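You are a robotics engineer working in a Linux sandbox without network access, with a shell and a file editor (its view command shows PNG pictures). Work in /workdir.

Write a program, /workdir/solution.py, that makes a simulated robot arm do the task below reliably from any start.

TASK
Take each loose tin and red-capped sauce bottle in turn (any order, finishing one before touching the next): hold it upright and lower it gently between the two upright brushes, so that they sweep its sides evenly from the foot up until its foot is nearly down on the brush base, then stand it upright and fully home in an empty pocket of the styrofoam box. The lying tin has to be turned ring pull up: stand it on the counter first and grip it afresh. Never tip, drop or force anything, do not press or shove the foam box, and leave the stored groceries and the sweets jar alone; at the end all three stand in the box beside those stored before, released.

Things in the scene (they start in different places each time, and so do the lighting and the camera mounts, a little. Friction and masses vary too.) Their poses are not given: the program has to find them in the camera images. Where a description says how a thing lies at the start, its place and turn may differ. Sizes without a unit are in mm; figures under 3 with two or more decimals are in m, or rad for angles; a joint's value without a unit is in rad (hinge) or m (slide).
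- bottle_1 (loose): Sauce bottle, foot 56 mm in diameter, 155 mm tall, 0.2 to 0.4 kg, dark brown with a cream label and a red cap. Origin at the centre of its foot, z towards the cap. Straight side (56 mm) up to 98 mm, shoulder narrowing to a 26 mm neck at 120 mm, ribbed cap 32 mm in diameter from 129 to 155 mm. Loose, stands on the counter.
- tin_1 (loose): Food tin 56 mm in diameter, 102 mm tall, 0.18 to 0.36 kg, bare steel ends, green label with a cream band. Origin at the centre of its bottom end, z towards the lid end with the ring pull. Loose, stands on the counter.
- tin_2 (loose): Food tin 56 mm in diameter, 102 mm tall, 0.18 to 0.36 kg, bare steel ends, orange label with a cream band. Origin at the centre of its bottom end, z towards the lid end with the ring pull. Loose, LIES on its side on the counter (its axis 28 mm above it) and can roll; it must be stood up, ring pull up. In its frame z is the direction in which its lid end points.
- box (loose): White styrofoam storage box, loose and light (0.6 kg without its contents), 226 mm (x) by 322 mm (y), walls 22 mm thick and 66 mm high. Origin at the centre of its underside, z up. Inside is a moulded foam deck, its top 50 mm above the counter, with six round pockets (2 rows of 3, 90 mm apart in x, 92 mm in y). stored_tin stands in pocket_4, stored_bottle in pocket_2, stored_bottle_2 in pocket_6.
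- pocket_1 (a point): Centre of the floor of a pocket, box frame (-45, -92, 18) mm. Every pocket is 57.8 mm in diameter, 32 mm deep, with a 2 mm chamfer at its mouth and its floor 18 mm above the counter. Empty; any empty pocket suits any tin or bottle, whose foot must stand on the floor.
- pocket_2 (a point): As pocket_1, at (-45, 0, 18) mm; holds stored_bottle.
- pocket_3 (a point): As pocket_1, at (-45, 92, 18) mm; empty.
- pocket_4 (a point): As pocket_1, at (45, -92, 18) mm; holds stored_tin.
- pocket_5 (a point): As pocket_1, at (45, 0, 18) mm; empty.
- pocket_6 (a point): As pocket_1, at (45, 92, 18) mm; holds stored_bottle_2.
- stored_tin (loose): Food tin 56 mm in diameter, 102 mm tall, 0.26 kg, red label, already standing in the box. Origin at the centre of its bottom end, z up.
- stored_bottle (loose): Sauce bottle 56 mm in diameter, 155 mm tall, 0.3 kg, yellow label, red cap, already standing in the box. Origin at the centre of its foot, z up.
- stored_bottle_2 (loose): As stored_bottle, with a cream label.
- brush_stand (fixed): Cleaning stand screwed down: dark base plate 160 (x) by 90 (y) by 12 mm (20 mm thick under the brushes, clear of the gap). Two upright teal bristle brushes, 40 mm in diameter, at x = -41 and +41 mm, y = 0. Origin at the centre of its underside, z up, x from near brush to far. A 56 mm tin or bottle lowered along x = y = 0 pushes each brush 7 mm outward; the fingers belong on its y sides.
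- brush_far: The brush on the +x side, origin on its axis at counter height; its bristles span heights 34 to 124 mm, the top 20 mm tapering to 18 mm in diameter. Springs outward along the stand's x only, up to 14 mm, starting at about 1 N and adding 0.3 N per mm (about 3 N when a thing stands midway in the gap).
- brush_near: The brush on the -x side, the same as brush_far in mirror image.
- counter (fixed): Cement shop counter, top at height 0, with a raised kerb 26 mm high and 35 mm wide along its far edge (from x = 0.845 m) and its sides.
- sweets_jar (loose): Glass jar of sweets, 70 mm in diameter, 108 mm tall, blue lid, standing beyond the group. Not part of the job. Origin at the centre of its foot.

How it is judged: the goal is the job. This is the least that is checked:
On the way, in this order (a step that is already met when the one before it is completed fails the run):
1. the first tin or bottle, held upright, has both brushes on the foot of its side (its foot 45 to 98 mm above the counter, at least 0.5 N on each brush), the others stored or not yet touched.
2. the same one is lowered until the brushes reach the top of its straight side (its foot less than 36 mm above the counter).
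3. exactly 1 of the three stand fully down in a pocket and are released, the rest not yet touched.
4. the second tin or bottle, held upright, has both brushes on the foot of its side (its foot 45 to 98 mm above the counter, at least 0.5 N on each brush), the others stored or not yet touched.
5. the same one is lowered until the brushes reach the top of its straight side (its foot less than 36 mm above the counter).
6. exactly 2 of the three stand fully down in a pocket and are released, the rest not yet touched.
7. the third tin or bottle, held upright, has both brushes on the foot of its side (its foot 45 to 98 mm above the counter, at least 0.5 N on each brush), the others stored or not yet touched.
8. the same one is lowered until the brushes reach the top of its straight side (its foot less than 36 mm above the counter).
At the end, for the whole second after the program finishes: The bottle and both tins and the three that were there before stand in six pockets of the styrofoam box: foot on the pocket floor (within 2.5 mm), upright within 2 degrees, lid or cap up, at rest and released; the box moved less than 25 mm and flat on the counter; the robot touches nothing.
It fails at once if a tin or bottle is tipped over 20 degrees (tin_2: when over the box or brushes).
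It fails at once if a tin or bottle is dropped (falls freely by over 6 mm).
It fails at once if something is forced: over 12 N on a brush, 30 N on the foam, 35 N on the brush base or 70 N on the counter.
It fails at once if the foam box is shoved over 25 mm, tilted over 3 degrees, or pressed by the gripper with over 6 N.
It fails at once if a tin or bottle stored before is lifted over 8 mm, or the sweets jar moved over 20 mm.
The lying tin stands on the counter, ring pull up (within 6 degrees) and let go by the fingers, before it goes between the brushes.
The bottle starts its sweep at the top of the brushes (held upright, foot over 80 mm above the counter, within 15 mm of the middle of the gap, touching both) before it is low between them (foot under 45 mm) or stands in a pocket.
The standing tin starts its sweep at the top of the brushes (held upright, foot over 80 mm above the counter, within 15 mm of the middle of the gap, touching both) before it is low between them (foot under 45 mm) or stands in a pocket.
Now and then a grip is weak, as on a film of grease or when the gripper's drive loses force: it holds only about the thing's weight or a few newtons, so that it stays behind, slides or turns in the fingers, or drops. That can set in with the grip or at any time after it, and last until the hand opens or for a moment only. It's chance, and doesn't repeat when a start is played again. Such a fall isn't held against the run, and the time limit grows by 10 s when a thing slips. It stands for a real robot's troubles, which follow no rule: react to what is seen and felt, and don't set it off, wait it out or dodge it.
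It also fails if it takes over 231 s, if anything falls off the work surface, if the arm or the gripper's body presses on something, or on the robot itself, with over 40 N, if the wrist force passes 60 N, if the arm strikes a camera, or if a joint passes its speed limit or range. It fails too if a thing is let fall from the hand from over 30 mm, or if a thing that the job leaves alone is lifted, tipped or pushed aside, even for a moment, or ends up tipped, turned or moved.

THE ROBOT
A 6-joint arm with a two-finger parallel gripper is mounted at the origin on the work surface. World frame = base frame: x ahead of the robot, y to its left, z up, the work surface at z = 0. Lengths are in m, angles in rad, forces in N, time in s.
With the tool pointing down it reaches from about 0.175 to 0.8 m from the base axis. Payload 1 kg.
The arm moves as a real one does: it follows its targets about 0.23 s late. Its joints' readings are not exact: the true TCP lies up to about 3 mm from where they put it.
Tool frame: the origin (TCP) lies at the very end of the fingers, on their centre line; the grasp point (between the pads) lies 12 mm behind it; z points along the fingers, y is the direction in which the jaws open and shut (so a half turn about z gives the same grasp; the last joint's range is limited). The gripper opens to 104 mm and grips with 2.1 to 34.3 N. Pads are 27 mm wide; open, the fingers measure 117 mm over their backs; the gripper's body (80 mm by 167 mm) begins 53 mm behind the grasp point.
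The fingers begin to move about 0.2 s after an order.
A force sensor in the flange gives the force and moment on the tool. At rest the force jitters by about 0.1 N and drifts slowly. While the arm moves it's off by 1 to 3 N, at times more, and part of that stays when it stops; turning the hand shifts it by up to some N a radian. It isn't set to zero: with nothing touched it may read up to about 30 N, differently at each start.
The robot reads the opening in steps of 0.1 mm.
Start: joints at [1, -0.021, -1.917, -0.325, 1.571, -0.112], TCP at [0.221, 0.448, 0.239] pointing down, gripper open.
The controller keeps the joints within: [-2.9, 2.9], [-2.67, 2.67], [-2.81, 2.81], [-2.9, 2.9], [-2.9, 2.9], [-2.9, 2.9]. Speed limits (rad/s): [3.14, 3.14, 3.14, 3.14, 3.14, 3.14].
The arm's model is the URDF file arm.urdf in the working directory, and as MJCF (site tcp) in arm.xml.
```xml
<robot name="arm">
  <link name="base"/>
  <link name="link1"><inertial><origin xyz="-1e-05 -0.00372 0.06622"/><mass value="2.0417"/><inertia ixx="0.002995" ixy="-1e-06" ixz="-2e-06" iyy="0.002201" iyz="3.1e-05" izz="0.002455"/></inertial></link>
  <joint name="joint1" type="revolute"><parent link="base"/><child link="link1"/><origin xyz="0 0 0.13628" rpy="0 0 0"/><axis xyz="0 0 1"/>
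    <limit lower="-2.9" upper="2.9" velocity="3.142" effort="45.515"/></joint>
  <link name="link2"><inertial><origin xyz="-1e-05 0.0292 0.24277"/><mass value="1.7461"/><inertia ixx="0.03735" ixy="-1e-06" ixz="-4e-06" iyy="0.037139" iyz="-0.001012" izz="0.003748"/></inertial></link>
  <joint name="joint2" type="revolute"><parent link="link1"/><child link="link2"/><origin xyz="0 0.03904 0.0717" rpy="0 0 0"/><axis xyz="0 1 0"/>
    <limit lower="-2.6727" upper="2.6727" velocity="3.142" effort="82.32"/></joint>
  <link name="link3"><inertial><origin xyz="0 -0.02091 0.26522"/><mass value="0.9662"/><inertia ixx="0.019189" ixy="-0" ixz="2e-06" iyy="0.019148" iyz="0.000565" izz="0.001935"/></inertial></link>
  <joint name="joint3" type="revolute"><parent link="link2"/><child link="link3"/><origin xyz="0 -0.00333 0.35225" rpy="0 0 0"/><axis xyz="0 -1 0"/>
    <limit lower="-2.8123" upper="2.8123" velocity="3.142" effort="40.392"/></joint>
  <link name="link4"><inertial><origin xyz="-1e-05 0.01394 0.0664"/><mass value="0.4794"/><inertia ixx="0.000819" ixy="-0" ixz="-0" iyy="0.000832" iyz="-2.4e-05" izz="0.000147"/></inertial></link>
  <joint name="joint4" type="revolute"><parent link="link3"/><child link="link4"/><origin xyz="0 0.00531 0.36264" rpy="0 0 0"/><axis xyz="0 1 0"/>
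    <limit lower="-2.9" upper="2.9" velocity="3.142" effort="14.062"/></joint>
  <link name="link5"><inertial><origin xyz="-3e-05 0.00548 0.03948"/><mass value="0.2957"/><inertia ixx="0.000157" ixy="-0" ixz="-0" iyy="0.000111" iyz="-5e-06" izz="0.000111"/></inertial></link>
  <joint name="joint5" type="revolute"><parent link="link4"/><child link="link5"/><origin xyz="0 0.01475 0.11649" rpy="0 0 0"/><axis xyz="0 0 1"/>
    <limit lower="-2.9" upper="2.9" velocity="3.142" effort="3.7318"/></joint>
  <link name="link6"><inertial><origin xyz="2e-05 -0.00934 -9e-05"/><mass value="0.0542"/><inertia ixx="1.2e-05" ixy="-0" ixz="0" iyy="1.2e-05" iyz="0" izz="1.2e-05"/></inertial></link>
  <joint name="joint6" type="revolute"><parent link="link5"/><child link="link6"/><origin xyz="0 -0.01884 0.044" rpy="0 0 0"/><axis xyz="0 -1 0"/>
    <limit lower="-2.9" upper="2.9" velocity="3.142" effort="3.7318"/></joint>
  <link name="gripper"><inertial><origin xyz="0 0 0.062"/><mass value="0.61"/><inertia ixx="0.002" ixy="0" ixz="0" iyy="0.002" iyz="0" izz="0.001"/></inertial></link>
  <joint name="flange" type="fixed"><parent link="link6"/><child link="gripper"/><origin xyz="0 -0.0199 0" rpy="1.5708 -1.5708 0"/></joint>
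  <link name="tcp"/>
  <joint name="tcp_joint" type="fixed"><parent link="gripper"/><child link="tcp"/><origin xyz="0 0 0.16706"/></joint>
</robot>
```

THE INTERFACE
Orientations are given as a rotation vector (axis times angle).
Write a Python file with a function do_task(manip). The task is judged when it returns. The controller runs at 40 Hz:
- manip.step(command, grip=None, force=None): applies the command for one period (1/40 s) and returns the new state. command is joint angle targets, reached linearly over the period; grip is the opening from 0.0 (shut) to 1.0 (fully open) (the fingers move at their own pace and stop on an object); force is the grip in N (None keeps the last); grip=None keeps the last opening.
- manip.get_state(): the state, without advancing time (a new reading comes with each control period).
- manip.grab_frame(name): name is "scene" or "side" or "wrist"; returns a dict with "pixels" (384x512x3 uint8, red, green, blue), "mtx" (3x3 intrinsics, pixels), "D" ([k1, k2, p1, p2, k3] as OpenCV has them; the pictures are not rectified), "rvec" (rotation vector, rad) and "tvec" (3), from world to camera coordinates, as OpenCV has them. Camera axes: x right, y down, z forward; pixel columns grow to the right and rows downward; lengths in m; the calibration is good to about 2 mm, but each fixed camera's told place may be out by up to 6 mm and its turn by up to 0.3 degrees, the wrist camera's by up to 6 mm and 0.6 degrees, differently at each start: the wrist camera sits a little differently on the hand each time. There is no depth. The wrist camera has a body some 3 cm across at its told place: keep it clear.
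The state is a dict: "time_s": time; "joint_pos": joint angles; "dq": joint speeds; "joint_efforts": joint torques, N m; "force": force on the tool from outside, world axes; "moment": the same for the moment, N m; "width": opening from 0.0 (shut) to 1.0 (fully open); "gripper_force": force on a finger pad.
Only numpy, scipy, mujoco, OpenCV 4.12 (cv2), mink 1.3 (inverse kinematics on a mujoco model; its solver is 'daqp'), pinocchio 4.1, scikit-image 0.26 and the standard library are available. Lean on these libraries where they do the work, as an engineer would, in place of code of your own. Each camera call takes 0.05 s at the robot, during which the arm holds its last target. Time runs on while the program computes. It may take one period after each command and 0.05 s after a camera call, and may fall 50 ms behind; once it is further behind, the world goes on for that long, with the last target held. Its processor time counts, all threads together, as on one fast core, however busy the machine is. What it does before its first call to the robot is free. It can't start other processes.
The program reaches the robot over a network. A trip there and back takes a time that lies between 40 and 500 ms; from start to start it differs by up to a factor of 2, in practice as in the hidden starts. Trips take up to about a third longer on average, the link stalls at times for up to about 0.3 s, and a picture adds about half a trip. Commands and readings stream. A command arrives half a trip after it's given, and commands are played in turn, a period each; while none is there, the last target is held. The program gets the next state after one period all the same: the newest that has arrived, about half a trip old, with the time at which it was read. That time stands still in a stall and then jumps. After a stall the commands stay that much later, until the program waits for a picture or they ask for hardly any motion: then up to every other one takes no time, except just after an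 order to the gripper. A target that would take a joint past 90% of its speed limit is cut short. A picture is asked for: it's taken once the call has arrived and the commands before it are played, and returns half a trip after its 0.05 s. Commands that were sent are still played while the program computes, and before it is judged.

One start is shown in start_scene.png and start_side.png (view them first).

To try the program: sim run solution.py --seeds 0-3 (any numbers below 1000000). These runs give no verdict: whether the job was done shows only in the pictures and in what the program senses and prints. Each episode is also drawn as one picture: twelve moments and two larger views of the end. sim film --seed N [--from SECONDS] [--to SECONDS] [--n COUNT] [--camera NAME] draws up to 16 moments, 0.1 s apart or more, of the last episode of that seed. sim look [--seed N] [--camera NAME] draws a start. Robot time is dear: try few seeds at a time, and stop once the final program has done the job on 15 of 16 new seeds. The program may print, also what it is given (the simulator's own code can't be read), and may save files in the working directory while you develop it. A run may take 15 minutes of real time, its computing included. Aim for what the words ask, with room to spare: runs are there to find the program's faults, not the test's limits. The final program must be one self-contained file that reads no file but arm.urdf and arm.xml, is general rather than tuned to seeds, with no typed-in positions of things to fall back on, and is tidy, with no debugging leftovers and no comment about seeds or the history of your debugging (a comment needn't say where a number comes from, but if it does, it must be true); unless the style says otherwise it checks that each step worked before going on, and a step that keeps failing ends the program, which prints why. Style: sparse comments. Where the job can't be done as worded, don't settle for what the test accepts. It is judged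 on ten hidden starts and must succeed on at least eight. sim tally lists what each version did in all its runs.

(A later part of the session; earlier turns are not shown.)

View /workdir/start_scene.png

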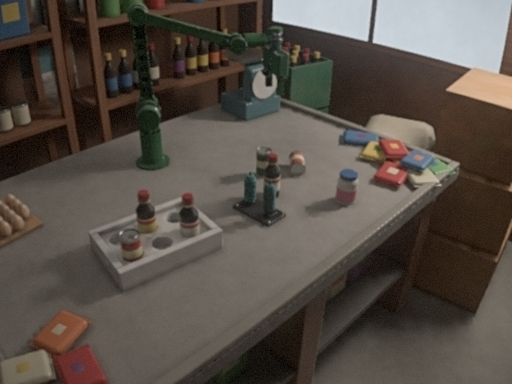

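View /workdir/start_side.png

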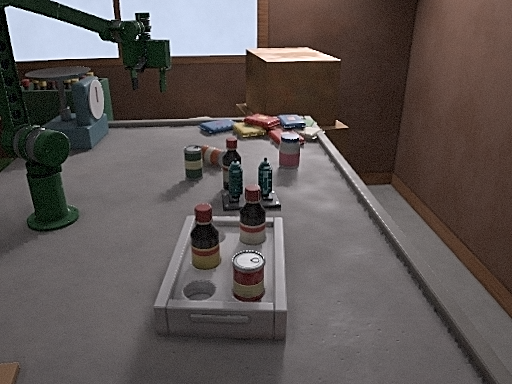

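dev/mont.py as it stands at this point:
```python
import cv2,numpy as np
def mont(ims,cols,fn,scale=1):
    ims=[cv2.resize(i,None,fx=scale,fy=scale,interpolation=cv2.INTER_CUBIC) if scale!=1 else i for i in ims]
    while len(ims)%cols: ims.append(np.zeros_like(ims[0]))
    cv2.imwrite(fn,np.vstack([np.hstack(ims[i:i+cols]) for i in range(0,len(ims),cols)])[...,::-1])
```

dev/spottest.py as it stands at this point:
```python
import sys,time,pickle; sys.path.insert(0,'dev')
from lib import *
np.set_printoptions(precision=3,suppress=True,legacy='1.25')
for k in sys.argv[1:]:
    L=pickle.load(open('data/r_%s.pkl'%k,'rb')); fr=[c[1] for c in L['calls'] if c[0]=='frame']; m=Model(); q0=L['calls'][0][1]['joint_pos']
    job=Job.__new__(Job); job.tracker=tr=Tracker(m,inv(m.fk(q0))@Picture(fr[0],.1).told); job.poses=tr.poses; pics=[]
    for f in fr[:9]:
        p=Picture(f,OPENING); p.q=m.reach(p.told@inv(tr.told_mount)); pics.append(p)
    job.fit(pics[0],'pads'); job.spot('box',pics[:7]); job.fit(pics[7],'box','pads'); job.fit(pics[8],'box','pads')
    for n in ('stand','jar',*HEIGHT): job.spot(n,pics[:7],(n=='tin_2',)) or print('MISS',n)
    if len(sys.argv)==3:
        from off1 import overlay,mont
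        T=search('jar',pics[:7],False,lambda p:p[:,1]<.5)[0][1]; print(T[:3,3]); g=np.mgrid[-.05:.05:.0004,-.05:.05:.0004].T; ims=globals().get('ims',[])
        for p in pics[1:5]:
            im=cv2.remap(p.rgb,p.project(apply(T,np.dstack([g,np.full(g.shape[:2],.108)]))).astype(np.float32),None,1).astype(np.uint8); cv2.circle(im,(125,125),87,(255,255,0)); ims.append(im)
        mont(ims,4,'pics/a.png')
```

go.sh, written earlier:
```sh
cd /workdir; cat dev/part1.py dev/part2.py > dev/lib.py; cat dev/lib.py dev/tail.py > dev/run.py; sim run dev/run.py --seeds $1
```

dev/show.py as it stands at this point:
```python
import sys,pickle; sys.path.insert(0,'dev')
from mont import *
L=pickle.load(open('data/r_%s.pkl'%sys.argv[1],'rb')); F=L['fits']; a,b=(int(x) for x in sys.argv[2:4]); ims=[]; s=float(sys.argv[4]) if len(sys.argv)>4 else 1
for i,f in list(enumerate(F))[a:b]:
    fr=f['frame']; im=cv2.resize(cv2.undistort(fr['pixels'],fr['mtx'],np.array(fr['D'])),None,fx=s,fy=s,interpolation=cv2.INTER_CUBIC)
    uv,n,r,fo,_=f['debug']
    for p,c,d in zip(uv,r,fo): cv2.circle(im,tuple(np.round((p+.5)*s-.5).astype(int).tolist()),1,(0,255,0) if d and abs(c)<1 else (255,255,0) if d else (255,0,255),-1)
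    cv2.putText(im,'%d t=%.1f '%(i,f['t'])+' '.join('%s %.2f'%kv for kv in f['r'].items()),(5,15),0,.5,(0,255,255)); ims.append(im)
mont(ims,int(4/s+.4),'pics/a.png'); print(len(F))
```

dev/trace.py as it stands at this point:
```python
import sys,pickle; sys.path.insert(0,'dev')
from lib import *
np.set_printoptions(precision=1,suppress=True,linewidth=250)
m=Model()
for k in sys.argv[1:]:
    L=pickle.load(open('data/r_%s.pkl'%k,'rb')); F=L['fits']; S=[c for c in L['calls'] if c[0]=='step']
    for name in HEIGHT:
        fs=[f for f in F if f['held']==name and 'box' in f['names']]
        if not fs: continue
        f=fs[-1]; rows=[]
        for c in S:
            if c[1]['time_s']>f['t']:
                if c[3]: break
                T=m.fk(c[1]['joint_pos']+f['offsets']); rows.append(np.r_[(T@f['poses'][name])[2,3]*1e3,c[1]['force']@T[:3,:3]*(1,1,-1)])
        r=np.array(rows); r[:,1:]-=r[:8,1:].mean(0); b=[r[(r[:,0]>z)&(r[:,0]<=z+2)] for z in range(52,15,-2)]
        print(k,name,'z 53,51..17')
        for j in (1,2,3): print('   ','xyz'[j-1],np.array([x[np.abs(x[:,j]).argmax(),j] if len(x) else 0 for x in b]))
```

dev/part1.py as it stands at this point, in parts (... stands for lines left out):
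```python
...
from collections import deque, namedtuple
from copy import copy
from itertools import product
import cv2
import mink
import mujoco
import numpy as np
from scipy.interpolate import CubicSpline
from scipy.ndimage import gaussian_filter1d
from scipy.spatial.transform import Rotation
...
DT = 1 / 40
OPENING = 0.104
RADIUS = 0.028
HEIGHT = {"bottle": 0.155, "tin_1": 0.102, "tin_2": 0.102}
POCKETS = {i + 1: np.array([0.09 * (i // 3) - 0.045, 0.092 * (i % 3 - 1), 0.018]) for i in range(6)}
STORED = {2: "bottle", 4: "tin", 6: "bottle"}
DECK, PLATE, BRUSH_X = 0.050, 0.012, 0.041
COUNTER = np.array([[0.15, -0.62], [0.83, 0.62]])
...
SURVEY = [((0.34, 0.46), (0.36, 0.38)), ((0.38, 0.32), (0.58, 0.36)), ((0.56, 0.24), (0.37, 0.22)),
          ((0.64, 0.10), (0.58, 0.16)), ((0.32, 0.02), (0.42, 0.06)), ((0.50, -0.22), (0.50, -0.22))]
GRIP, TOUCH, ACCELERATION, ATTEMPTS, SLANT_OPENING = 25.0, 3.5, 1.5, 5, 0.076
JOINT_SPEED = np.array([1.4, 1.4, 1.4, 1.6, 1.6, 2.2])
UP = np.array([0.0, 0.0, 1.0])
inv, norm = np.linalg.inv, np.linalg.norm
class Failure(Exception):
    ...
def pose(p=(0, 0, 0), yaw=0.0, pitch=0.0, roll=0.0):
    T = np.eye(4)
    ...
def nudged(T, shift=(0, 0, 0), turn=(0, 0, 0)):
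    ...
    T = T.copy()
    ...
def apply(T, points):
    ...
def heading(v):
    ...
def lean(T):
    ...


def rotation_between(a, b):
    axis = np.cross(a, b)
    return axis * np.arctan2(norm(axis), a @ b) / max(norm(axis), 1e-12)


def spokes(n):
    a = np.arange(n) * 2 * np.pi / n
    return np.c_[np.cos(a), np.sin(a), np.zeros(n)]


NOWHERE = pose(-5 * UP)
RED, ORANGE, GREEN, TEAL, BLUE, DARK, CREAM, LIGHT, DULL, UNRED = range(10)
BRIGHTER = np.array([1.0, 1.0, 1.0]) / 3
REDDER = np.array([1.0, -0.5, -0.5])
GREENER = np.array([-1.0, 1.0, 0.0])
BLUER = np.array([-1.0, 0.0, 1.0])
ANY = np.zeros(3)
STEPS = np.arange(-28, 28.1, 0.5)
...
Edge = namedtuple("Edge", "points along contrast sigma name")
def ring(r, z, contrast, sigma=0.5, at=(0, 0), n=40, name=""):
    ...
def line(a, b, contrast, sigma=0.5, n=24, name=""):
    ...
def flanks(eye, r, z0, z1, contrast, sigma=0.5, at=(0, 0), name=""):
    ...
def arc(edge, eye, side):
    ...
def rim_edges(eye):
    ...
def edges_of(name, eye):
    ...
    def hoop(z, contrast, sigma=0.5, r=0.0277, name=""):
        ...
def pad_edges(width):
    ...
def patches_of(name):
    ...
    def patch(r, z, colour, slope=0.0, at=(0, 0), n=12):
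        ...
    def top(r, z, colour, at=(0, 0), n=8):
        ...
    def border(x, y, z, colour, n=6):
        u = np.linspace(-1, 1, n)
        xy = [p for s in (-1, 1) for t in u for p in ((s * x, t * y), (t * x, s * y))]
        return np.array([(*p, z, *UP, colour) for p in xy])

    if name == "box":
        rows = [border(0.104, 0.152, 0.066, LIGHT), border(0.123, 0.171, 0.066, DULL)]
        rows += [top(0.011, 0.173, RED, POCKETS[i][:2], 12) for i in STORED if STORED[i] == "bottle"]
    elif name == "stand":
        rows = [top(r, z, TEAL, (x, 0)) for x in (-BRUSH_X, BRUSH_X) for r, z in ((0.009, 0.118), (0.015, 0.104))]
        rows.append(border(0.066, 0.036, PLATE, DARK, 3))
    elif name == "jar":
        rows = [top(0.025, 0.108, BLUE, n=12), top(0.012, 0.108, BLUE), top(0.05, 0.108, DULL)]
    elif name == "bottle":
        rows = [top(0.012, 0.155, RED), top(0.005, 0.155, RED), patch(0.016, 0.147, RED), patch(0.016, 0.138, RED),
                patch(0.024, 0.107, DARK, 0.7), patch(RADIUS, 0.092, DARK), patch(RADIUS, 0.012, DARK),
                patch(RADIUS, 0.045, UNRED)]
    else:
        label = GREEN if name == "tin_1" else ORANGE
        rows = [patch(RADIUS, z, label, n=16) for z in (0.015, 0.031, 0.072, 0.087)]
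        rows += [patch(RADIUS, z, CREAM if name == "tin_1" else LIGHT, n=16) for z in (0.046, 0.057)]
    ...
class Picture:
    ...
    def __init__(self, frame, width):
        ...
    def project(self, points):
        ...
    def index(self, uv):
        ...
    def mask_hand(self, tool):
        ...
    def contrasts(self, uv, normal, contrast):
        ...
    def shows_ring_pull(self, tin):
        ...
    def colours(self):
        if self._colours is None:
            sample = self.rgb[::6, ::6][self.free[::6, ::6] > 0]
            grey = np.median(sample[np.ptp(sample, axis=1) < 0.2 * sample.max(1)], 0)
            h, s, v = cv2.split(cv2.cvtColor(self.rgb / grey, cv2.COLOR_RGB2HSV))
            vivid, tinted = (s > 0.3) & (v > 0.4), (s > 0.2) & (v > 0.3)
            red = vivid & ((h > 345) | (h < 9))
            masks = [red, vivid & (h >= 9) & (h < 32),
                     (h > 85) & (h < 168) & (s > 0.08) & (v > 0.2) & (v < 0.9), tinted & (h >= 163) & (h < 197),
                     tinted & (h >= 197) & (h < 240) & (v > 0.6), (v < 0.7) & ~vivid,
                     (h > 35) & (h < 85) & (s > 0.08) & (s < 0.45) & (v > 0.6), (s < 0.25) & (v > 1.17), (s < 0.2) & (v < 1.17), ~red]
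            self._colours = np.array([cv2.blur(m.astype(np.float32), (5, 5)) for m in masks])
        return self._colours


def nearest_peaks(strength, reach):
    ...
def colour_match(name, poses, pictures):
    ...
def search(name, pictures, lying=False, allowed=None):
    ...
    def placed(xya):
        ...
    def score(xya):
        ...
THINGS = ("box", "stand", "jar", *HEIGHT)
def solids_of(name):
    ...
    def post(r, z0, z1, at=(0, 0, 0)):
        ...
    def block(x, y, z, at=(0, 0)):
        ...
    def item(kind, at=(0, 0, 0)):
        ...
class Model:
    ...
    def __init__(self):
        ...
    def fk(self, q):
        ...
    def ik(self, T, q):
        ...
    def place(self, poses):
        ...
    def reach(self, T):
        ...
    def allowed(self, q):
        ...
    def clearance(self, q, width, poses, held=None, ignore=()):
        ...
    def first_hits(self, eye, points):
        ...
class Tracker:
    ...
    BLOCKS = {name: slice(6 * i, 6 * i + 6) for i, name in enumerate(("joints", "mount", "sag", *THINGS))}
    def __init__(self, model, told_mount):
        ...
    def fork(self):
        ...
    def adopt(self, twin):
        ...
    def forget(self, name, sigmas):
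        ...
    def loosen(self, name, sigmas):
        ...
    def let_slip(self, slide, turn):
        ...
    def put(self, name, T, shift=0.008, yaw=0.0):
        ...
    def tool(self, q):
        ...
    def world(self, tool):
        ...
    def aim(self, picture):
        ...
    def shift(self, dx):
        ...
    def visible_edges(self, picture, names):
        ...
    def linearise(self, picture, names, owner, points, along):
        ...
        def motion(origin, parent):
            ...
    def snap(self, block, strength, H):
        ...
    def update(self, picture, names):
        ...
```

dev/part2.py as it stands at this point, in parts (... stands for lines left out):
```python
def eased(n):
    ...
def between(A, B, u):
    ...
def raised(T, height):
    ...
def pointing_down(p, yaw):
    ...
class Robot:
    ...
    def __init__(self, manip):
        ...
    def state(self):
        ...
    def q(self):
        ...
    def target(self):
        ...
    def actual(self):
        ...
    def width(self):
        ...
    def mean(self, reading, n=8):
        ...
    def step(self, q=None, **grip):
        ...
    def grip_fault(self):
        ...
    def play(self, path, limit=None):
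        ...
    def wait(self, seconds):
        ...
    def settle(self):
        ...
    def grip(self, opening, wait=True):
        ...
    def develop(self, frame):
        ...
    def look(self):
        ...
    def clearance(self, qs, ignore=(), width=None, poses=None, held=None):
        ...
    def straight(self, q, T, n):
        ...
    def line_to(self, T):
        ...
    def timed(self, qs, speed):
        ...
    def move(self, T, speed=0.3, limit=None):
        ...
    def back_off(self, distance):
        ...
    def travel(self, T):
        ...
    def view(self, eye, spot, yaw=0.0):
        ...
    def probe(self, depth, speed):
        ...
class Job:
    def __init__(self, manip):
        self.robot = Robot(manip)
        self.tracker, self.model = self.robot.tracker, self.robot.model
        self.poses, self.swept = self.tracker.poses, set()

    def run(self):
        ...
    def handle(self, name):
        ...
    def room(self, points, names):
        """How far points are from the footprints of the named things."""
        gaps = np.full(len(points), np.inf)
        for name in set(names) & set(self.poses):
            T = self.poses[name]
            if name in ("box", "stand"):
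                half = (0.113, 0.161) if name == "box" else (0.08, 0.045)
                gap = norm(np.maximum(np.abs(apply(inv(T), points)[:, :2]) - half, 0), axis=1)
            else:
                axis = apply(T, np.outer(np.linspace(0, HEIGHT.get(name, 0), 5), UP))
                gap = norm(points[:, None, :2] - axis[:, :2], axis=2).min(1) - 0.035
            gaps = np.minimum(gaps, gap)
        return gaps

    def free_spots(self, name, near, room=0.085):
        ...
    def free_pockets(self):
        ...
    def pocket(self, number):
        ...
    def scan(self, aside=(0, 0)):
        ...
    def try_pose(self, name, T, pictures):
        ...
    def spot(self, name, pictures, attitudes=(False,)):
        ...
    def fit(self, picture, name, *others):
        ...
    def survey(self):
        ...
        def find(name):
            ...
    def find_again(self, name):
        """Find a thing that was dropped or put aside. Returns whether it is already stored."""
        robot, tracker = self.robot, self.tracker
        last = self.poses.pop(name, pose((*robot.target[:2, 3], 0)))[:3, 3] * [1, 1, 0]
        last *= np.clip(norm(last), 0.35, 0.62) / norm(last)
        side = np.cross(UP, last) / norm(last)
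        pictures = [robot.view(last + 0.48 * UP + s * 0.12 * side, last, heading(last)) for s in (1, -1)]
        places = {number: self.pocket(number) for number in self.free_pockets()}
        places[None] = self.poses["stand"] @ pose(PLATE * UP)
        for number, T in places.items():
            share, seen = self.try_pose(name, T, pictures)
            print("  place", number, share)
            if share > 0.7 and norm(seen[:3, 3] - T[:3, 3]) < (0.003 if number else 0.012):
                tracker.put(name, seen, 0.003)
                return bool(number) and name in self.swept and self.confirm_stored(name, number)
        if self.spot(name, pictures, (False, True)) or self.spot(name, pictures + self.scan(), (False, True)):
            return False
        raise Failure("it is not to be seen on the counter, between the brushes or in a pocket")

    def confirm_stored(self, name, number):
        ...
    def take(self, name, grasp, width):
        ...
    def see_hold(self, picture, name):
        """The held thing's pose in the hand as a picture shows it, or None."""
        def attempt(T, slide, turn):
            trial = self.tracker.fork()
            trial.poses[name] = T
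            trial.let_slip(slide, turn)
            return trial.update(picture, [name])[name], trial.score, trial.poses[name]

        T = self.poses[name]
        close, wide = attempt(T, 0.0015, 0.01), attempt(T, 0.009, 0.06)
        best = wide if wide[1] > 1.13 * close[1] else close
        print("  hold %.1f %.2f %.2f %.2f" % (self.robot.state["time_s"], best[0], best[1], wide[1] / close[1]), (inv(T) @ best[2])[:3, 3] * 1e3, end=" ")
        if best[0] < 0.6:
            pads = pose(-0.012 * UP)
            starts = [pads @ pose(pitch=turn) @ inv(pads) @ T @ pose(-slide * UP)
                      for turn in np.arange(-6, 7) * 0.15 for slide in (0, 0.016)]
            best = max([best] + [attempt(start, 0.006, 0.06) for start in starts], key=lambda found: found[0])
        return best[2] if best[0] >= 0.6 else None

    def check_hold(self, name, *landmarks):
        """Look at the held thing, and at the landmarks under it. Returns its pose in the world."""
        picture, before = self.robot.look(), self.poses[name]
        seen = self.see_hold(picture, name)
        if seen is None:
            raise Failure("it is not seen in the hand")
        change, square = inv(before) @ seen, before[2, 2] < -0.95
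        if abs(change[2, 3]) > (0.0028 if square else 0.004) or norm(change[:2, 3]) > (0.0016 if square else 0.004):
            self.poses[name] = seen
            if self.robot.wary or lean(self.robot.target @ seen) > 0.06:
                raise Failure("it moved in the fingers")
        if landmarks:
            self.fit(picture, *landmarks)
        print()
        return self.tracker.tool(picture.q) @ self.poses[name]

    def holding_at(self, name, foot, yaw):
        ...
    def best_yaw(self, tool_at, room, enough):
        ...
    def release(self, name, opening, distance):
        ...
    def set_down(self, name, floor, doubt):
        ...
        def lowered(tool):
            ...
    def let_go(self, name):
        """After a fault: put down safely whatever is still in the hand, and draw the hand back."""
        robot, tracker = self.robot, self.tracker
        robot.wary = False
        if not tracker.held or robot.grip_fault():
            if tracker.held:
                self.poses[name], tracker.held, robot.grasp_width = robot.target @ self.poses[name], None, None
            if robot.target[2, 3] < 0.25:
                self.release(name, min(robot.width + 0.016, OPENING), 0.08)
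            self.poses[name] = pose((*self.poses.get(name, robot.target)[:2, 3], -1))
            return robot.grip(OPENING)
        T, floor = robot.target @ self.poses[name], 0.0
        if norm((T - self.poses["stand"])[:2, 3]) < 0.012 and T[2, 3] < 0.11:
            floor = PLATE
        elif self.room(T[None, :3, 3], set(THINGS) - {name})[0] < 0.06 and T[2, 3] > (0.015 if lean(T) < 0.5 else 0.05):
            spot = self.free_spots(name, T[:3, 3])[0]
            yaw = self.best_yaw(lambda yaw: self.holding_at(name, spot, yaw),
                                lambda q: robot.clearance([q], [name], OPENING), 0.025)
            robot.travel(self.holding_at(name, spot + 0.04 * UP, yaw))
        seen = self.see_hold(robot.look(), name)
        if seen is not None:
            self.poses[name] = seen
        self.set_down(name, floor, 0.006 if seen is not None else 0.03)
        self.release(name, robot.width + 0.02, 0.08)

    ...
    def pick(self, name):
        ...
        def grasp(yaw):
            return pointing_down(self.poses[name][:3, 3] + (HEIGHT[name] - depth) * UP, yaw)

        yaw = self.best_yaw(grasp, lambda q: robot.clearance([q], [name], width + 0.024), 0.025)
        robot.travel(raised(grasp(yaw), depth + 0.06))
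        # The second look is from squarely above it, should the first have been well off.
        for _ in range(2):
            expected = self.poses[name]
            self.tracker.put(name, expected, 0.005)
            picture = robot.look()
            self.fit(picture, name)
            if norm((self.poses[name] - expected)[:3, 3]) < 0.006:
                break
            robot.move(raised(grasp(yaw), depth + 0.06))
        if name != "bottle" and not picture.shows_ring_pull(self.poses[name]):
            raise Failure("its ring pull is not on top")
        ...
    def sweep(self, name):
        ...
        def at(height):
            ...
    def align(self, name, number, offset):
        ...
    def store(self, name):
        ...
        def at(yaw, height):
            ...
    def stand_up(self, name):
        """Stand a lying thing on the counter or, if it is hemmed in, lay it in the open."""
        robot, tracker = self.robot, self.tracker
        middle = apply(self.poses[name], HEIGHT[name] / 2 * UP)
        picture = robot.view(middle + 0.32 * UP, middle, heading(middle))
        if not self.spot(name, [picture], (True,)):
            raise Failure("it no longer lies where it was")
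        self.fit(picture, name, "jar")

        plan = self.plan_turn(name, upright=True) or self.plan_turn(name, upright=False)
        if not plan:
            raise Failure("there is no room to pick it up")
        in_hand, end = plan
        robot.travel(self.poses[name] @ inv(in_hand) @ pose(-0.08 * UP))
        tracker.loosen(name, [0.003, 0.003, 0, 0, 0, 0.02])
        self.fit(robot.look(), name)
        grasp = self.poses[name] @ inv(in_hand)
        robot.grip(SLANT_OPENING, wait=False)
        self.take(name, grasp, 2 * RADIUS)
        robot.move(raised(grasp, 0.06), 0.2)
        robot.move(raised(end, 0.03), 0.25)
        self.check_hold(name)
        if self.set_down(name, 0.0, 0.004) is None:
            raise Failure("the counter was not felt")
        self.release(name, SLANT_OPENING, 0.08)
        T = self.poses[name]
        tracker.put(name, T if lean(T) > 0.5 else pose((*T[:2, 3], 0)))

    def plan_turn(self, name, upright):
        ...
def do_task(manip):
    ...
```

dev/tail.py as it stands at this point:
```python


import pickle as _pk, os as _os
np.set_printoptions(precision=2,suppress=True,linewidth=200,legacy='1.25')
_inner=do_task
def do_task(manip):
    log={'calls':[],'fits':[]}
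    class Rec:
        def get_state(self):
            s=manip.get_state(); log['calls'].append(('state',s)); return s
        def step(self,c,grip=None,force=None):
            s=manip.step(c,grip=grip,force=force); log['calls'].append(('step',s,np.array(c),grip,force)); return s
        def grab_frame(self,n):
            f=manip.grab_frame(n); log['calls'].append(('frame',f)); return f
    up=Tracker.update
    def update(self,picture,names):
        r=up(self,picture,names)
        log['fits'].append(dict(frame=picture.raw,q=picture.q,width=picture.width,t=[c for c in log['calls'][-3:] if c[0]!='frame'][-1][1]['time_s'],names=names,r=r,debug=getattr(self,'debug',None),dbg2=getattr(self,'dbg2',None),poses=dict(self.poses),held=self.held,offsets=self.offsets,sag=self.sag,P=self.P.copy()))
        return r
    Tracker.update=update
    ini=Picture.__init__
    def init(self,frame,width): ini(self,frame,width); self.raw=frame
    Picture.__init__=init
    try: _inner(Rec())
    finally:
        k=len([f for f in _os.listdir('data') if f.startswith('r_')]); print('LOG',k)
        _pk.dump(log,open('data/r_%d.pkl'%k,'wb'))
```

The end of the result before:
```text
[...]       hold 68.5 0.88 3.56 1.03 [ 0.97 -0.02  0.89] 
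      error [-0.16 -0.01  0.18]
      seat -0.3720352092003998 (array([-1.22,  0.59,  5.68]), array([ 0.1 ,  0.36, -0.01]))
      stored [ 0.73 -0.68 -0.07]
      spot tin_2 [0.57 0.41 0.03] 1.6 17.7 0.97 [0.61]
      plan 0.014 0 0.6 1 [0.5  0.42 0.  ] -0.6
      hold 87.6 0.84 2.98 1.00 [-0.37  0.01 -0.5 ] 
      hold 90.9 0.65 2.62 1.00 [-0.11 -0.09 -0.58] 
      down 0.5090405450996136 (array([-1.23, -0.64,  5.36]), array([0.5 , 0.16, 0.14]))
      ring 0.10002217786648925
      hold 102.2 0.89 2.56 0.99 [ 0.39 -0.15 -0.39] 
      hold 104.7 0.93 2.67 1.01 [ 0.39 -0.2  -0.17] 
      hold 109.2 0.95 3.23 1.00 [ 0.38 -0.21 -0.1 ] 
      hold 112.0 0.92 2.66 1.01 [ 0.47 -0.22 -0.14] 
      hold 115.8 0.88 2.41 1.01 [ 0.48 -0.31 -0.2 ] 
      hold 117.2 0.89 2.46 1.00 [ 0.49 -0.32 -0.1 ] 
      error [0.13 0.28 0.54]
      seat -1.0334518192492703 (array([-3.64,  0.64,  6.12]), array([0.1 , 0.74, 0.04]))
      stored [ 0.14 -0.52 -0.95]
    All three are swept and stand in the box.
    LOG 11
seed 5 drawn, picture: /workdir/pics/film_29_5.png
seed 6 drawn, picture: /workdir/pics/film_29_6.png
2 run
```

```bash
cd /workdir; sed -i 's/range(52,15,-2)/range(52,17,-2)/' dev/trace.py; python dev/trace.py 6 11 12 | grep -v "^    [xy]"; python - <<'E'
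import sys,pickle; sys.path.insert(0,'dev')
from mont import mont
import numpy as np
L=pickle.load(open('data/r_12.pkl','rb')); t=0; ims=[]
for c in L['calls']:
    if c[0]=='frame':
        if 84<t<104: ims.append(c[1]['pixels'])
    else: t=c[1]['time_s']
mont(ims,3,'pics/a.png')
print([(round(c[1]['time_s'],1),round(c[1]['gripper_force'],1),round(c[1]['width']*104,1)) for c in L['calls'][::6] if c[0]=='step' and 86<c[1]['time_s']<92])
E
```

View /workdir/pics/a.png

```text
6 bottle z 53,51..17
    z [-0.4 -0.5 -0.8 -0.5 -0.6 -0.4 -0.6 -0.7 -0.8 -0.8  0.  -0.7 -0.5 -0.7 -0.8 -0.5 -0.7 -0.5]
6 tin_1 z 53,51..17
    z [ 0.3  0.3  0.4 -0.3  0.3 -0.4  0.7  0.6  0.5  0.5  0.3  0.3  0.2  0.3  0.3 -0.4  0.7  0.7]
6 tin_2 z 53,51..17
    z [-0.3  0.2 -0.3  0.4  0.4  0.5  0.3  0.5 -0.4 -0.2 -0.5  0.4  0.4  0.4  0.3  0.3 -0.4 -0.4]
11 bottle z 53,51..17
    z [0.4 0.5 0.7 0.6 0.7 0.5 0.8 0.8 0.7 0.3 0.6 0.8 0.9 0.4 0.1 0.5 0.7 0.6]
11 tin_1 z 53,51..17
    z [ 0.3  0.3  0.5  0.4 -0.3 -0.3 -0.4 -0.5  0.4 -0.7 -0.4 -0.3 -0.5 -0.2 -0.3 -0.4 -0.3 -0.5]
11 tin_2 z 53,51..17
    z [ 0.4  0.3  0.5  0.5  0.5  0.6  0.6  0.6  0.7  0.2  0.2  0.7  0.6  0.7 -0.7  0.3  0.4  0.6]
12 bottle z 53,51..17
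    z [-0.6 -0.4 -0.5 -0.5 -0.4 -0.3 -0.3  0.6  0.5  0.6  0.9  0.4  0.6  0.3  0.4  0.4 -0.4  8.6]
12 tin_1 z 53,51..17
    z [-0.7 -0.6 -0.4 -0.2 -0.7 -0.8 -1.  -0.9 -0.4 -0.3 -0.5 -0.2 -0.4 -0.4 -0.4 -0.5 -0.5 -0.6]
12 tin_2 z 53,51..17
    z [-0.4 -0.4 -0.6 -0.4  0.3  0.3  0.6  0.6  0.5  0.3  0.2  0.3  0.2  0.6  0.5  0.4  0.4 -0.4]
[(86.1, 0.0, 72.7), (86.3, 25.0, 55.8), (86.4, 25.0, 55.8), (86.6, 25.0, 55.8), (86.7, 25.0, 55.8), (86.9, 25.0, 55.8), (87.0, 25.0, 55.8), (87.2, 25.0, 55.8), (87.3, 25.0, 55.8), (87.5, 25.0, 55.8), (87.8, 25.0, 55.8), (87.9, 25.0, 55.8), (88.1, 25.0, 55.8), (88.2, 25.0, 55.8), (88.4, 25.0, 55.8), (88.6, 25.0, 55.8), (88.7, 25.0, 55.8), (88.9, 25.0, 55.8), (89.0, 25.0, 55.8), (89.2, 25.0, 55.8), (89.3, 25.0, 55.8), (89.5, 25.0, 55.8), (89.6, 25.0, 55.8), (89.8, 25.0, 55.8), (89.9, 25.0, 55.8), (90.1, 25.0, 55.8), (90.2, 25.0, 55.8), (90.4, 25.0, 55.8), (90.5, 25.0, 55.8), (90.7, 25.0, 55.8), (91.1, 25.0, 55.8), (91.3, 25.0, 55.8), (91.4, 25.0, 55.8), (91.9, 25.0, 55.8)]
```

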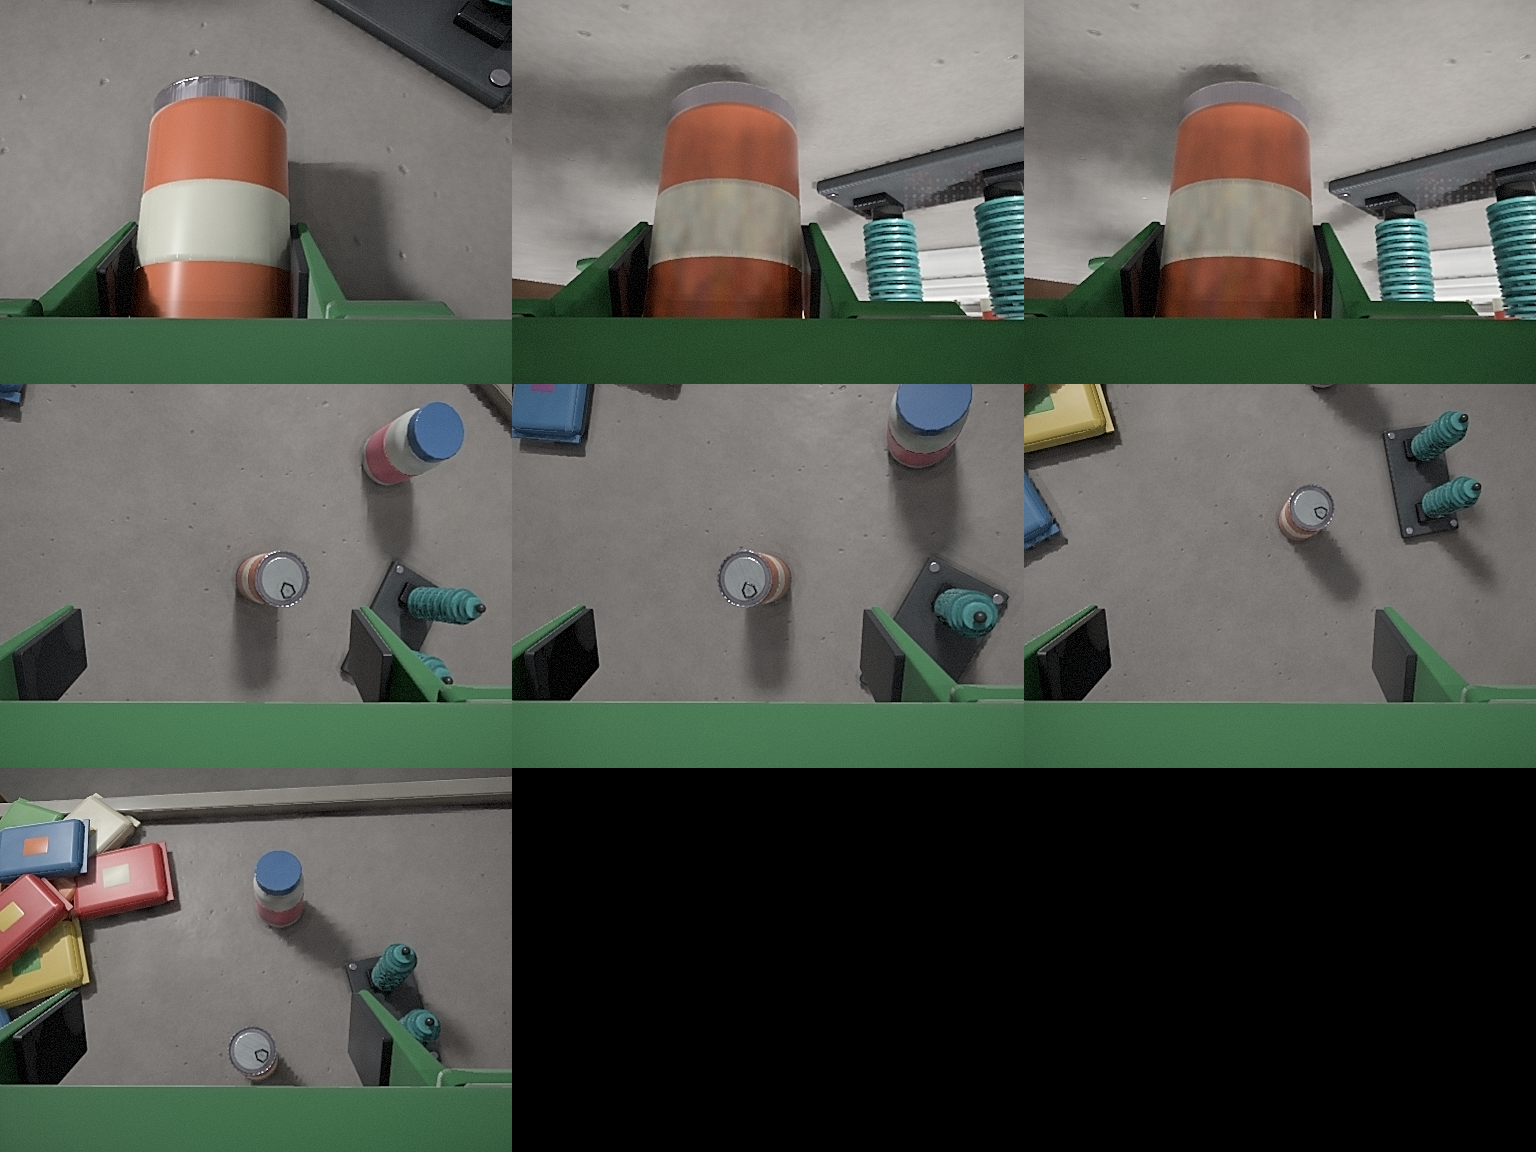

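```bash
cd /workdir; python - <<'E'
s=open('dev/part1.py').read()
def rep(a,b):
    global s
    assert a in s,a; s=s.replace(a,b)
rep("vivid & (h >= 9) & (h < 32),","(h >= 5) & (h < 32) & (s > 0.18) & (v > 0.35),")
rep("red = vivid & ((h > 345) | (h < 9))","red = vivid & ((h > 345) | (h < 9))\n            cream, light = (h > 35) & (h < 85) & (s > 0.08) & (s < 0.45) & (v > 0.6), (s < 0.25) & (v > 1.17)")
rep("(h > 35) & (h < 85) & (s > 0.08) & (s < 0.45) & (v > 0.6), (s < 0.25) & (v > 1.17), (s < 0.2)","cream | light, light, (s < 0.2)")
rep('CREAM if name == "tin_1" else LIGHT','CREAM')
rep('''def spokes(n):''','''def at_rest(T):
    """The nearest pose to T in which a tin or bottle stands or lies on the counter."""
    return pose((*T[:2, 3], 0)) if T[2, 2] > 0.7 else pose((*T[:2, 3], RADIUS), heading(T[:3, 2]), np.pi / 2)


def spokes(n):''')
open('dev/part1.py','w').write(s)
s=open('dev/part2.py').read()
rep("self.poses, self.swept = self.tracker.poses, set()","self.poses, self.swept, self.last_known = self.tracker.poses, set(), None")
a=s.index("        last = self.poses.pop"); b=s.index("        if self.spot(name, pictures, (False, True)) or")
s=s[:a]+'''        self.last_known = self.poses.pop(name, self.last_known)
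        robot.move(raised(robot.target, max(0.26 - robot.target[2, 3], 0)))
        middle = apply(self.last_known, 0.05 * UP) * [1, 1, 0]
        middle *= np.clip(norm(middle), 0.35, 0.6) / norm(middle)
        side = np.cross(UP, middle) / norm(middle)
        pictures = [robot.view(middle + 0.48 * UP + s * side, middle, heading(middle)) for s in (0.19, -0.19)]
        places = [(number, self.pocket(number), 0.003) for number in self.free_pockets()]
        places.append((None, self.poses["stand"] @ pose(PLATE * UP), 0.012))
        if self.room(self.last_known[None, :3, 3], ["box", "stand"])[0] > RADIUS:
            places.append((None, at_rest(self.last_known), 0.015))
        for number, T, tolerance in places:
            share, seen = self.try_pose(name, T, pictures)
            print("  place", number, share, (seen - T)[:3, 3] * 1e3)
            if share > 0.72 and norm(seen[:3, 3] - T[:3, 3]) < tolerance:
                tracker.put(name, seen, 0.003)
                return bool(number) and name in self.swept and self.confirm_stored(name, number)
'''+s[b:]
a=s.index("            if tracker.held:\n                self.poses[name], tracker.held, robot.grasp_width"); b=s.index("        T, floor = robot.target")
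s=s[:a]+'''            return self.release(name, min(robot.width + 0.016, OPENING), 0.08 * (robot.target[2, 3] < 0.25))
'''+s[b:]
rep('''        robot.move(raised(end, 0.03), 0.25)
        self.check_hold(name)
''','''        robot.move(raised(end, 0.03), 0.25)
        robot.wary = False
        self.poses[name] = self.see_hold(robot.look(), name)
''')
rep('''        T = self.poses[name]
        tracker.put(name, T if lean(T) > 0.5 else pose((*T[:2, 3], 0)))
''','''        tracker.put(name, at_rest(self.poses[name]))
''')
rep('''as a picture shows it, or None."""''','''as a picture shows it."""''')
rep('''        return best[2] if best[0] >= 0.6 else None
''','''        if best[0] < 0.6:
            raise Failure("it is not seen in the hand")
        return best[2]
''')
rep('''        if seen is None:
            raise Failure("it is not seen in the hand")
''','')
rep('''        seen = self.see_hold(robot.look(), name)
        if seen is not None:
            self.poses[name] = seen
        self.set_down(name, floor, 0.006 if seen is not None else 0.03)
''','''        picture = robot.look()
        try:
            self.poses[name], doubt = self.see_hold(picture, name), 0.006
        except Failure:
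            doubt = 0.03
        self.set_down(name, floor, doubt)
''')
rep("(inv(T) @ best[2])[:3, 3] * 1e3","(best[2] - T)[:3, 3] * 1e3")
open('dev/part2.py','w').write(s)
s=open('dev/tail.py').read()
rep("    class Rec:",'''    import json
    faults=[]
    if _os.path.exists('dev/faults.json'):
        for i,f in enumerate(json.load(open('dev/faults.json'))):
            try: _os.mkdir('dev/lock/%d'%i); faults=f; break
            except OSError: pass
    print('FAULTS',faults); F={'t0':None,'on':None,'n':0,'grip':1.}
    jobs=[]; hd=Job.take
    def take(self,name,*a): F['key']=name+('L' if lean(self.poses[name])>.5 else ''); return hd(self,name,*a)
    Job.take=take
    def inject(grip,force):
        F['n']+=1
        if grip is not None:
            F['grip']=grip; F['t0']=F['n'] if grip==0 else None; F['on']=None
        if F['t0']:
            t=(F['n']-F['t0'])/40
            for f in faults:
                if f[0]==F['key'] and t>=f[1] and not F['on']:
                    faults.remove(f); F['on']=f; print('INJECT',f,log['calls'][-1][1].get('time_s'))
                    return (grip,2.1) if f[2]!='open' else (log['w']+.04,force)
            if F['on'] and t>F['on'][1]+F['on'][3]: F['on']=None; return 0.,25.
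        return grip,force
    class Rec:''')
rep("            s=manip.step(c,grip=grip,force=force);","            grip,force=inject(grip,force); s=dict(manip.step(c,grip=grip,force=force)); log['w']=s['width']\n            if F['on'] and F['on'][2]!='drive' or 'hide' in F and F['n']<F['hide']: s['gripper_force']=25.\n            if F['on'] and F['on'][2]!='drive': F['hide']=F['n']+20\n           ")
open('dev/tail.py','w').write(s)
E
cat dev/part1.py dev/part2.py > dev/lib.py; python dev/spottest.py 7 8 9 10 11| grep -E "tin|MISS"
sed -i 's|^cd /workdir;|cd /workdir; rm -rf dev/lock; mkdir dev/lock;|' dev/go.sh
cat > dev/faults.json <<'E'
[[["bottle",0.0,"drive",99],["tin_1",6.5,"open",0.6]],
 [["bottle",2.8,"open",0.6],["tin_2L",3.2,"open",0.6]],
 [["tin_1",2.8,"open",0.6],["tin_2",6.0,"grease",99]]]
E
bash dev/go.sh 7-9 | grep -v "^      spot.*\[\]$"
```

```text
  spot tin_1 [0.649 0.174 0.   ] 0.0 18.7 0.90 []
  spot tin_2 [0.491 0.326 0.028] 1.6 88.4 0.98 [0.6]
  spot tin_1 [0.452 0.115 0.   ] 0.0 19.6 0.98 []
  spot tin_2 [0.575 0.412 0.028] 1.6 67.0 0.96 [0.62]
  spot tin_1 [0.65  0.161 0.   ] 0.0 22.1 0.92 []
  spot tin_2 [0.368 0.315 0.028] 1.6 52.3 0.95 [0.57]
  spot tin_1 [0.403 0.245 0.   ] 0.0 22.4 0.88 []
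  spot tin_2 [0.432 0.348 0.028] 1.6 93.1 0.96 [0.59]
  spot tin_1 [0.452 0.115 0.   ] 0.0 19.3 0.98 []
  spot tin_2 [0.575 0.412 0.028] 1.6 66.9 0.96 [0.61]
seed 7: ran (188.68 s, 1.62 s of it while the program computed)
  peaks (forces smoothed over 0.04 s; joint_speed as a share of its limit): {'wrist_N': 11.26, 'joint_speed': 0.68}
  printed:
    FAULTS [['bottle', 0.0, 'drive', 99], ['tin_1', 6.5, 'open', 0.6]]
      spot tin_2 [0.37 0.32 0.03] 1.6 52.1 0.96 [0.58]
    INJECT ['bottle', 0.0, 'drive', 99] 21.625
    bottle at 23 s: the grip went weak
      hold 23.2 0.91 3.56 1.00 [ 0.44  0.05 -0.3 ]   down -4.000000028934636 None
      place 3 0.0 [0. 0. 0.]
      place 1 0.0 [0. 0. 0.]
      place 5 0.06666666666666667 [-1.8   2.21  0.  ]
      place None 0.30708661417322836 [-1.77 18.09  0.  ]
      place None 0.9568965517241379 [-0.13 -0.11  0.  ]
      hold 36.3 0.89 3.54 1.00 [ 0.45  0.06 -0.03] 
      hold 38.7 0.90 3.45 1.00 [ 0.52  0.05 -0.5 ] 
      hold 43.2 0.89 3.51 1.00 [ 0.75  0.11 -0.43] 
      hold 45.9 0.88 3.46 1.00 [ 0.48  0.05 -0.44] 
      hold 47.4 0.84 3.09 1.00 [ 0.75  0.08 -0.69] 
      hold 48.9 0.85 3.37 1.00 [ 0.72  0.11 -0.76] 
      error [ 0.11 -0.01  0.14]
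      seat -0.49653878127461915 (array([-1.35,  0.09,  5.48]), array([0.03, 0.33, 0.01]))
      stored [ 0.43 -0.2   0.07]
      ring 0.08538478598358838
      hold 65.3 0.99 3.87 1.00 [0.64 0.1  0.15] 
      hold 67.7 0.99 3.76 1.00 [ 0.69  0.05 -0.25] 
    INJECT ['tin_1', 6.5, 'open', 0.6] 70.275
    tin_1 at 71 s: the hand met resistance
      hold 72.1 0.86 3.67 2.14 [ 0.01  0.04 14.97]   down 0.3272639341535821 (array([-4.01, -0.4 ,  4.94]), array([-0.05,  0.72, -0.  ]))
      place 1 0.03333333333333333 [8.16 4.15 0.  ]
      place 5 0.4883720930232558 [ 3.33 12.05  0.  ]
      place None 0.8991935483870968 [ 0.14 -0.15  0.  ]
      ring 0.08538478598358838
      hold 85.2 0.87 3.61 0.95 [0.64 0.13 0.23] 
      hold 87.6 0.95 3.76 1.00 [0.93 0.09 0.07] 
      hold 92.2 0.95 3.63 1.00 [ 1.17  0.08 -0.09] 
      hold 95.0 0.95 3.77 1.00 [0.89 0.12 0.26] 
      hold 98.8 0.93 3.52 0.99 [1.13 0.05 0.61] 
      hold 100.2 0.98 3.76 0.99 [1.15 0.07 0.11] 
      error [-0.23  0.12 -0.22]
      seat 0.0680058925814353 (array([-1.05,  0.42,  5.42]), array([ 0.09,  0.26, -0.  ]))
      stored [ 0.87 -0.56 -1.02]
      spot tin_2 [0.37 0.32 0.03] 1.6 17.8 0.99 [0.6]
      plan 0.014 0 0.6 1 [0.32 0.36 0.  ] 0
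      hold 119.2 0.92 3.31 1.00 [ 0.21  0.04 -0.17] 
      hold 122.4 0.69 2.59 1.00 [ 0.05 -0.04  0.24]   down -0.25911090765406986 (array([-1.39, -1.54,  6.53]), array([0.48, 0.74, 0.24]))
      ring 0.09292526058993125
      hold 133.4 0.88 3.07 0.99 [0.82 0.05 0.11] 
      hold 135.8 0.93 2.84 1.00 [0.99 0.1  0.15] 
      hold 140.3 0.98 3.46 0.98 [0.55 0.03 0.27] 
      hold 143.1 0.93 2.85 1.00 [0.93 0.1  0.16] 
      hold 146.6 0.72 2.30 1.12 [0.91 0.14 2.98] 
      hold 147.9 0.92 2.65 0.99 [-0.31 -0.03  1.78] 
      error [0.04 0.56 0.41]
      hold 148.9 0.93 2.63 1.00 [-0.33 -0.01  1.74] 
      error [ 0.22 -0.55  0.68]
      hold 149.9 0.93 2.63 1.00 [-0.3  -0.01  1.74] 
      error [ 0.16 -0.63 -0.1 ]
      hold 150.9 0.93 2.64 1.00 [-0.32 -0.02  1.77] 
      error [-0.37  0.75 -0.79]
    tin_2 at 151 s: it does not stay lined up with the pocket
      hold 155.4 0.90 2.77 1.00 [-0.46 -0.02  1.17]   down -0.18259759620532778 (array([-2.09,  1.24,  7.17]), array([ 0.13,  0.32, -0.  ]))
      place 5 0.07307481251143223 [-6.21  9.5   0.  ]
      place None 0.19444444444444445 [-12.37   4.41   0.  ]
      place None 0.9012689098045193 [-1.7  0.9  0. ]
      ring 0.09514304723885562
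      hold 171.4 0.96 2.78 1.01 [0.62 0.02 0.78] 
      hold 175.5 0.85 2.87 1.03 [0.74 0.09 0.17] 
      hold 176.9 0.84 2.80 1.01 [0.7  0.09 0.21] 
      error [-0.01 -0.29 -0.17]
      seat 0.21169500325737833 (array([-3.02,  0.99,  6.7 ]), array([ 0.26,  0.71, -0.  ]))
      stored [ 0.18 -0.22 -1.32]
    All three are swept and stand in the box.
    LOG 15
seed 8: ran (157.77 s, 1.96 s of it while the program computed)
  peaks (forces smoothed over 0.04 s; joint_speed as a share of its limit): {'wrist_N': 9.38, 'joint_speed': 0.68}
  printed:
    FAULTS [['tin_1', 2.8, 'open', 0.6], ['tin_2', 6.0, 'grease', 99]]
      spot tin_2 [0.43 0.35 0.03] 1.6 93.0 0.96 [0.58]
      hold 23.3 0.89 3.57 1.00 [ 0.39  0.11 -0.51] 
      hold 25.5 0.86 3.56 1.00 [ 0.44  0.12 -0.73] 
      hold 30.0 0.85 3.49 1.00 [ 0.34  0.18 -1.  ] 
      hold 32.8 0.87 3.57 1.00 [ 0.44  0.11 -0.64] 
      hold 34.3 0.79 3.01 1.00 [ 0.74  0.1  -0.98] 
      hold 35.8 0.84 3.45 1.00 [ 0.8   0.03 -1.04] 
      error [-0.06 -0.26 -0.01]
      seat -0.3002121111341516 (array([-1.52, -0.26,  5.39]), array([0.01, 0.31, 0.01]))
      stored [ 0.4  -0.28  0.59]
      ring 0.08361055666444887
      hold 52.2 0.92 3.77 0.99 [ 0.67  0.12 -0.12] 
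    INJECT ['tin_1', 2.8, 'open', 0.6] 53.3417
    tin_1 at 55 s: it slipped out of the fingers
      place 1 0.23333333333333334 [-1.14  1.    0.  ]
      place 5 0.2777777777777778 [  9.3  -12.44   0.  ]
      place None 0.3498831092928112 [-0.49  5.9   0.  ]
      spot tin_1 [0.48 0.24 0.03] 1.6 30.7 0.92 [0.69]
      spot tin_1 [0.48 0.24 0.03] 1.6 19.1 0.88 [0.65]
      plan 0.007 0 0.35 1 [0.3 0.2 0. ] 0
      hold 68.2 0.92 3.69 1.01 [ 0.78  0.17 -0.19] 
      hold 72.6 0.95 3.81 1.00 [0.65 0.04 0.21]   down -0.49374138084099656 (array([-1.54, -1.34,  7.53]), array([1.11, 0.66, 0.35]))
      ring 0.08094921268573964
      hold 83.8 0.91 3.82 1.00 [ 0.66  0.1  -0.04] 
      hold 86.3 0.94 3.57 1.00 [0.71 0.14 0.09] 
      hold 90.8 0.81 3.37 1.00 [ 0.79  0.12 -0.2 ] 
      hold 93.6 0.93 3.60 1.00 [0.75 0.15 0.09] 
      hold 97.5 0.96 3.67 1.00 [0.84 0.06 0.34] 
      hold 98.9 0.96 3.78 1.00 [0.78 0.04 0.38] 
      error [-0.35  0.15 -0.12]
      seat 0.3040664578446428 (array([-0.99,  0.38,  5.36]), array([ 0.02,  0.34, -0.01]))
      stored [ 0.71 -0.17 -2.09]
      spot tin_2 [0.44 0.36 0.03] 1.6 17.6 0.97 [0.6]
      plan 0.014 0 0.6 1 [0.38 0.4  0.  ] 0
      hold 117.5 0.95 3.42 1.00 [ 0.27  0.03 -0.16] 
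      hold 121.0 0.73 2.61 1.00 [0.17 0.01 0.28]   down -0.3909432565461918 (array([-1.59, -1.88,  6.45]), array([0.38, 0.91, 0.27]))
      ring 0.09092925260589932
      hold 131.5 0.91 3.06 0.99 [ 0.8   0.06 -0.27] 
      hold 133.9 0.97 2.72 1.00 [ 0.94  0.09 -0.16] 
    INJECT ['tin_2', 6.0, 'grease', 99] 135.9167
      hold 138.5 0.95 3.06 1.00 [ 0.87  0.03 -0.47] 
      hold 141.2 0.88 2.57 1.00 [-0.37  0.1   0.97] 
      hold 144.8 0.89 2.51 1.01 [-0.45  0.05  1.76] 
      hold 146.2 0.92 2.56 1.01 [-0.4   0.1   1.67] 
      error [-0.   -0.11  0.43]
      seat 0.7913338603033337 (array([-2.37,  0.38,  5.15]), array([0.06, 0.32, 0.01]))
      stored [ 0.37  0.05 -1.46]
    All three are swept and stand in the box.
    LOG 14
seed 9: ran (54.34 s, 3.93 s of it while the program computed)
  peaks (forces smoothed over 0.04 s; joint_speed as a share of its limit): {'wrist_N': 4.3, 'joint_speed': 0.67}
  printed:
    FAULTS [['bottle', 2.8, 'open', 0.6], ['tin_2L', 3.2, 'open', 0.6]]
      spot tin_2 [0.38 0.29 0.03] 1.6 55.8 0.96 [0.58]
      hold 23.0 0.90 3.53 1.00 [ 0.33  0.04 -0.27] 
    INJECT ['bottle', 2.8, 'open', 0.6] 24.1667
    bottle at 26 s: it slipped out of the fingers
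      place 3 0.0 [0. 0. 0.]
      place 1 0.0 [0. 0. 0.]
      place 5 0.23333333333333334 [-12.73  -7.97   0.  ]
      place None 0.16933066933066931 [2.82 1.61 0.  ]
    bottle at 32 s: there is no room to pick it up
      place 3 0.0 [0. 0. 0.]
      place 1 0.0 [0. 0. 0.]
      place 5 0.0 [0. 0. 0.]
      place None 0.20644229134795172 [-0.32  8.55  0.  ]
      place None 0.9407218249914879 [0.29 0.44 0.  ]
    bottle at 39 s: there is no room to pick it up
      place 3 0.0 [0. 0. 0.]
      place 1 0.0 [0. 0. 0.]
      place 5 0.0 [0. 0. 0.]
      place None 0.2298259493670886 [-5.01 13.32  0.  ]
      place None 0.9463398025195777 [0.25 0.41 0.  ]
    bottle at 46 s: there is no room to pick it up
      place 3 0.0 [0. 0. 0.]
      place 1 0.0 [0. 0. 0.]
      place 5 0.0 [0. 0. 0.]
      place None 0.20443037974683545 [-2.42 10.25  0.  ]
      place None 0.9381341504937011 [0.3  0.43 0.  ]
    bottle at 52 s: there is no room to pick it up
    Gave up: bottle could not be stored in 5 attempts
    LOG 13
seed 7 drawn, picture: /workdir/pics/film_32_7.png
seed 8 drawn, picture: /workdir/pics/film_32_8.png
seed 9 drawn, picture: /workdir/pics/film_32_9.png
3 run
```

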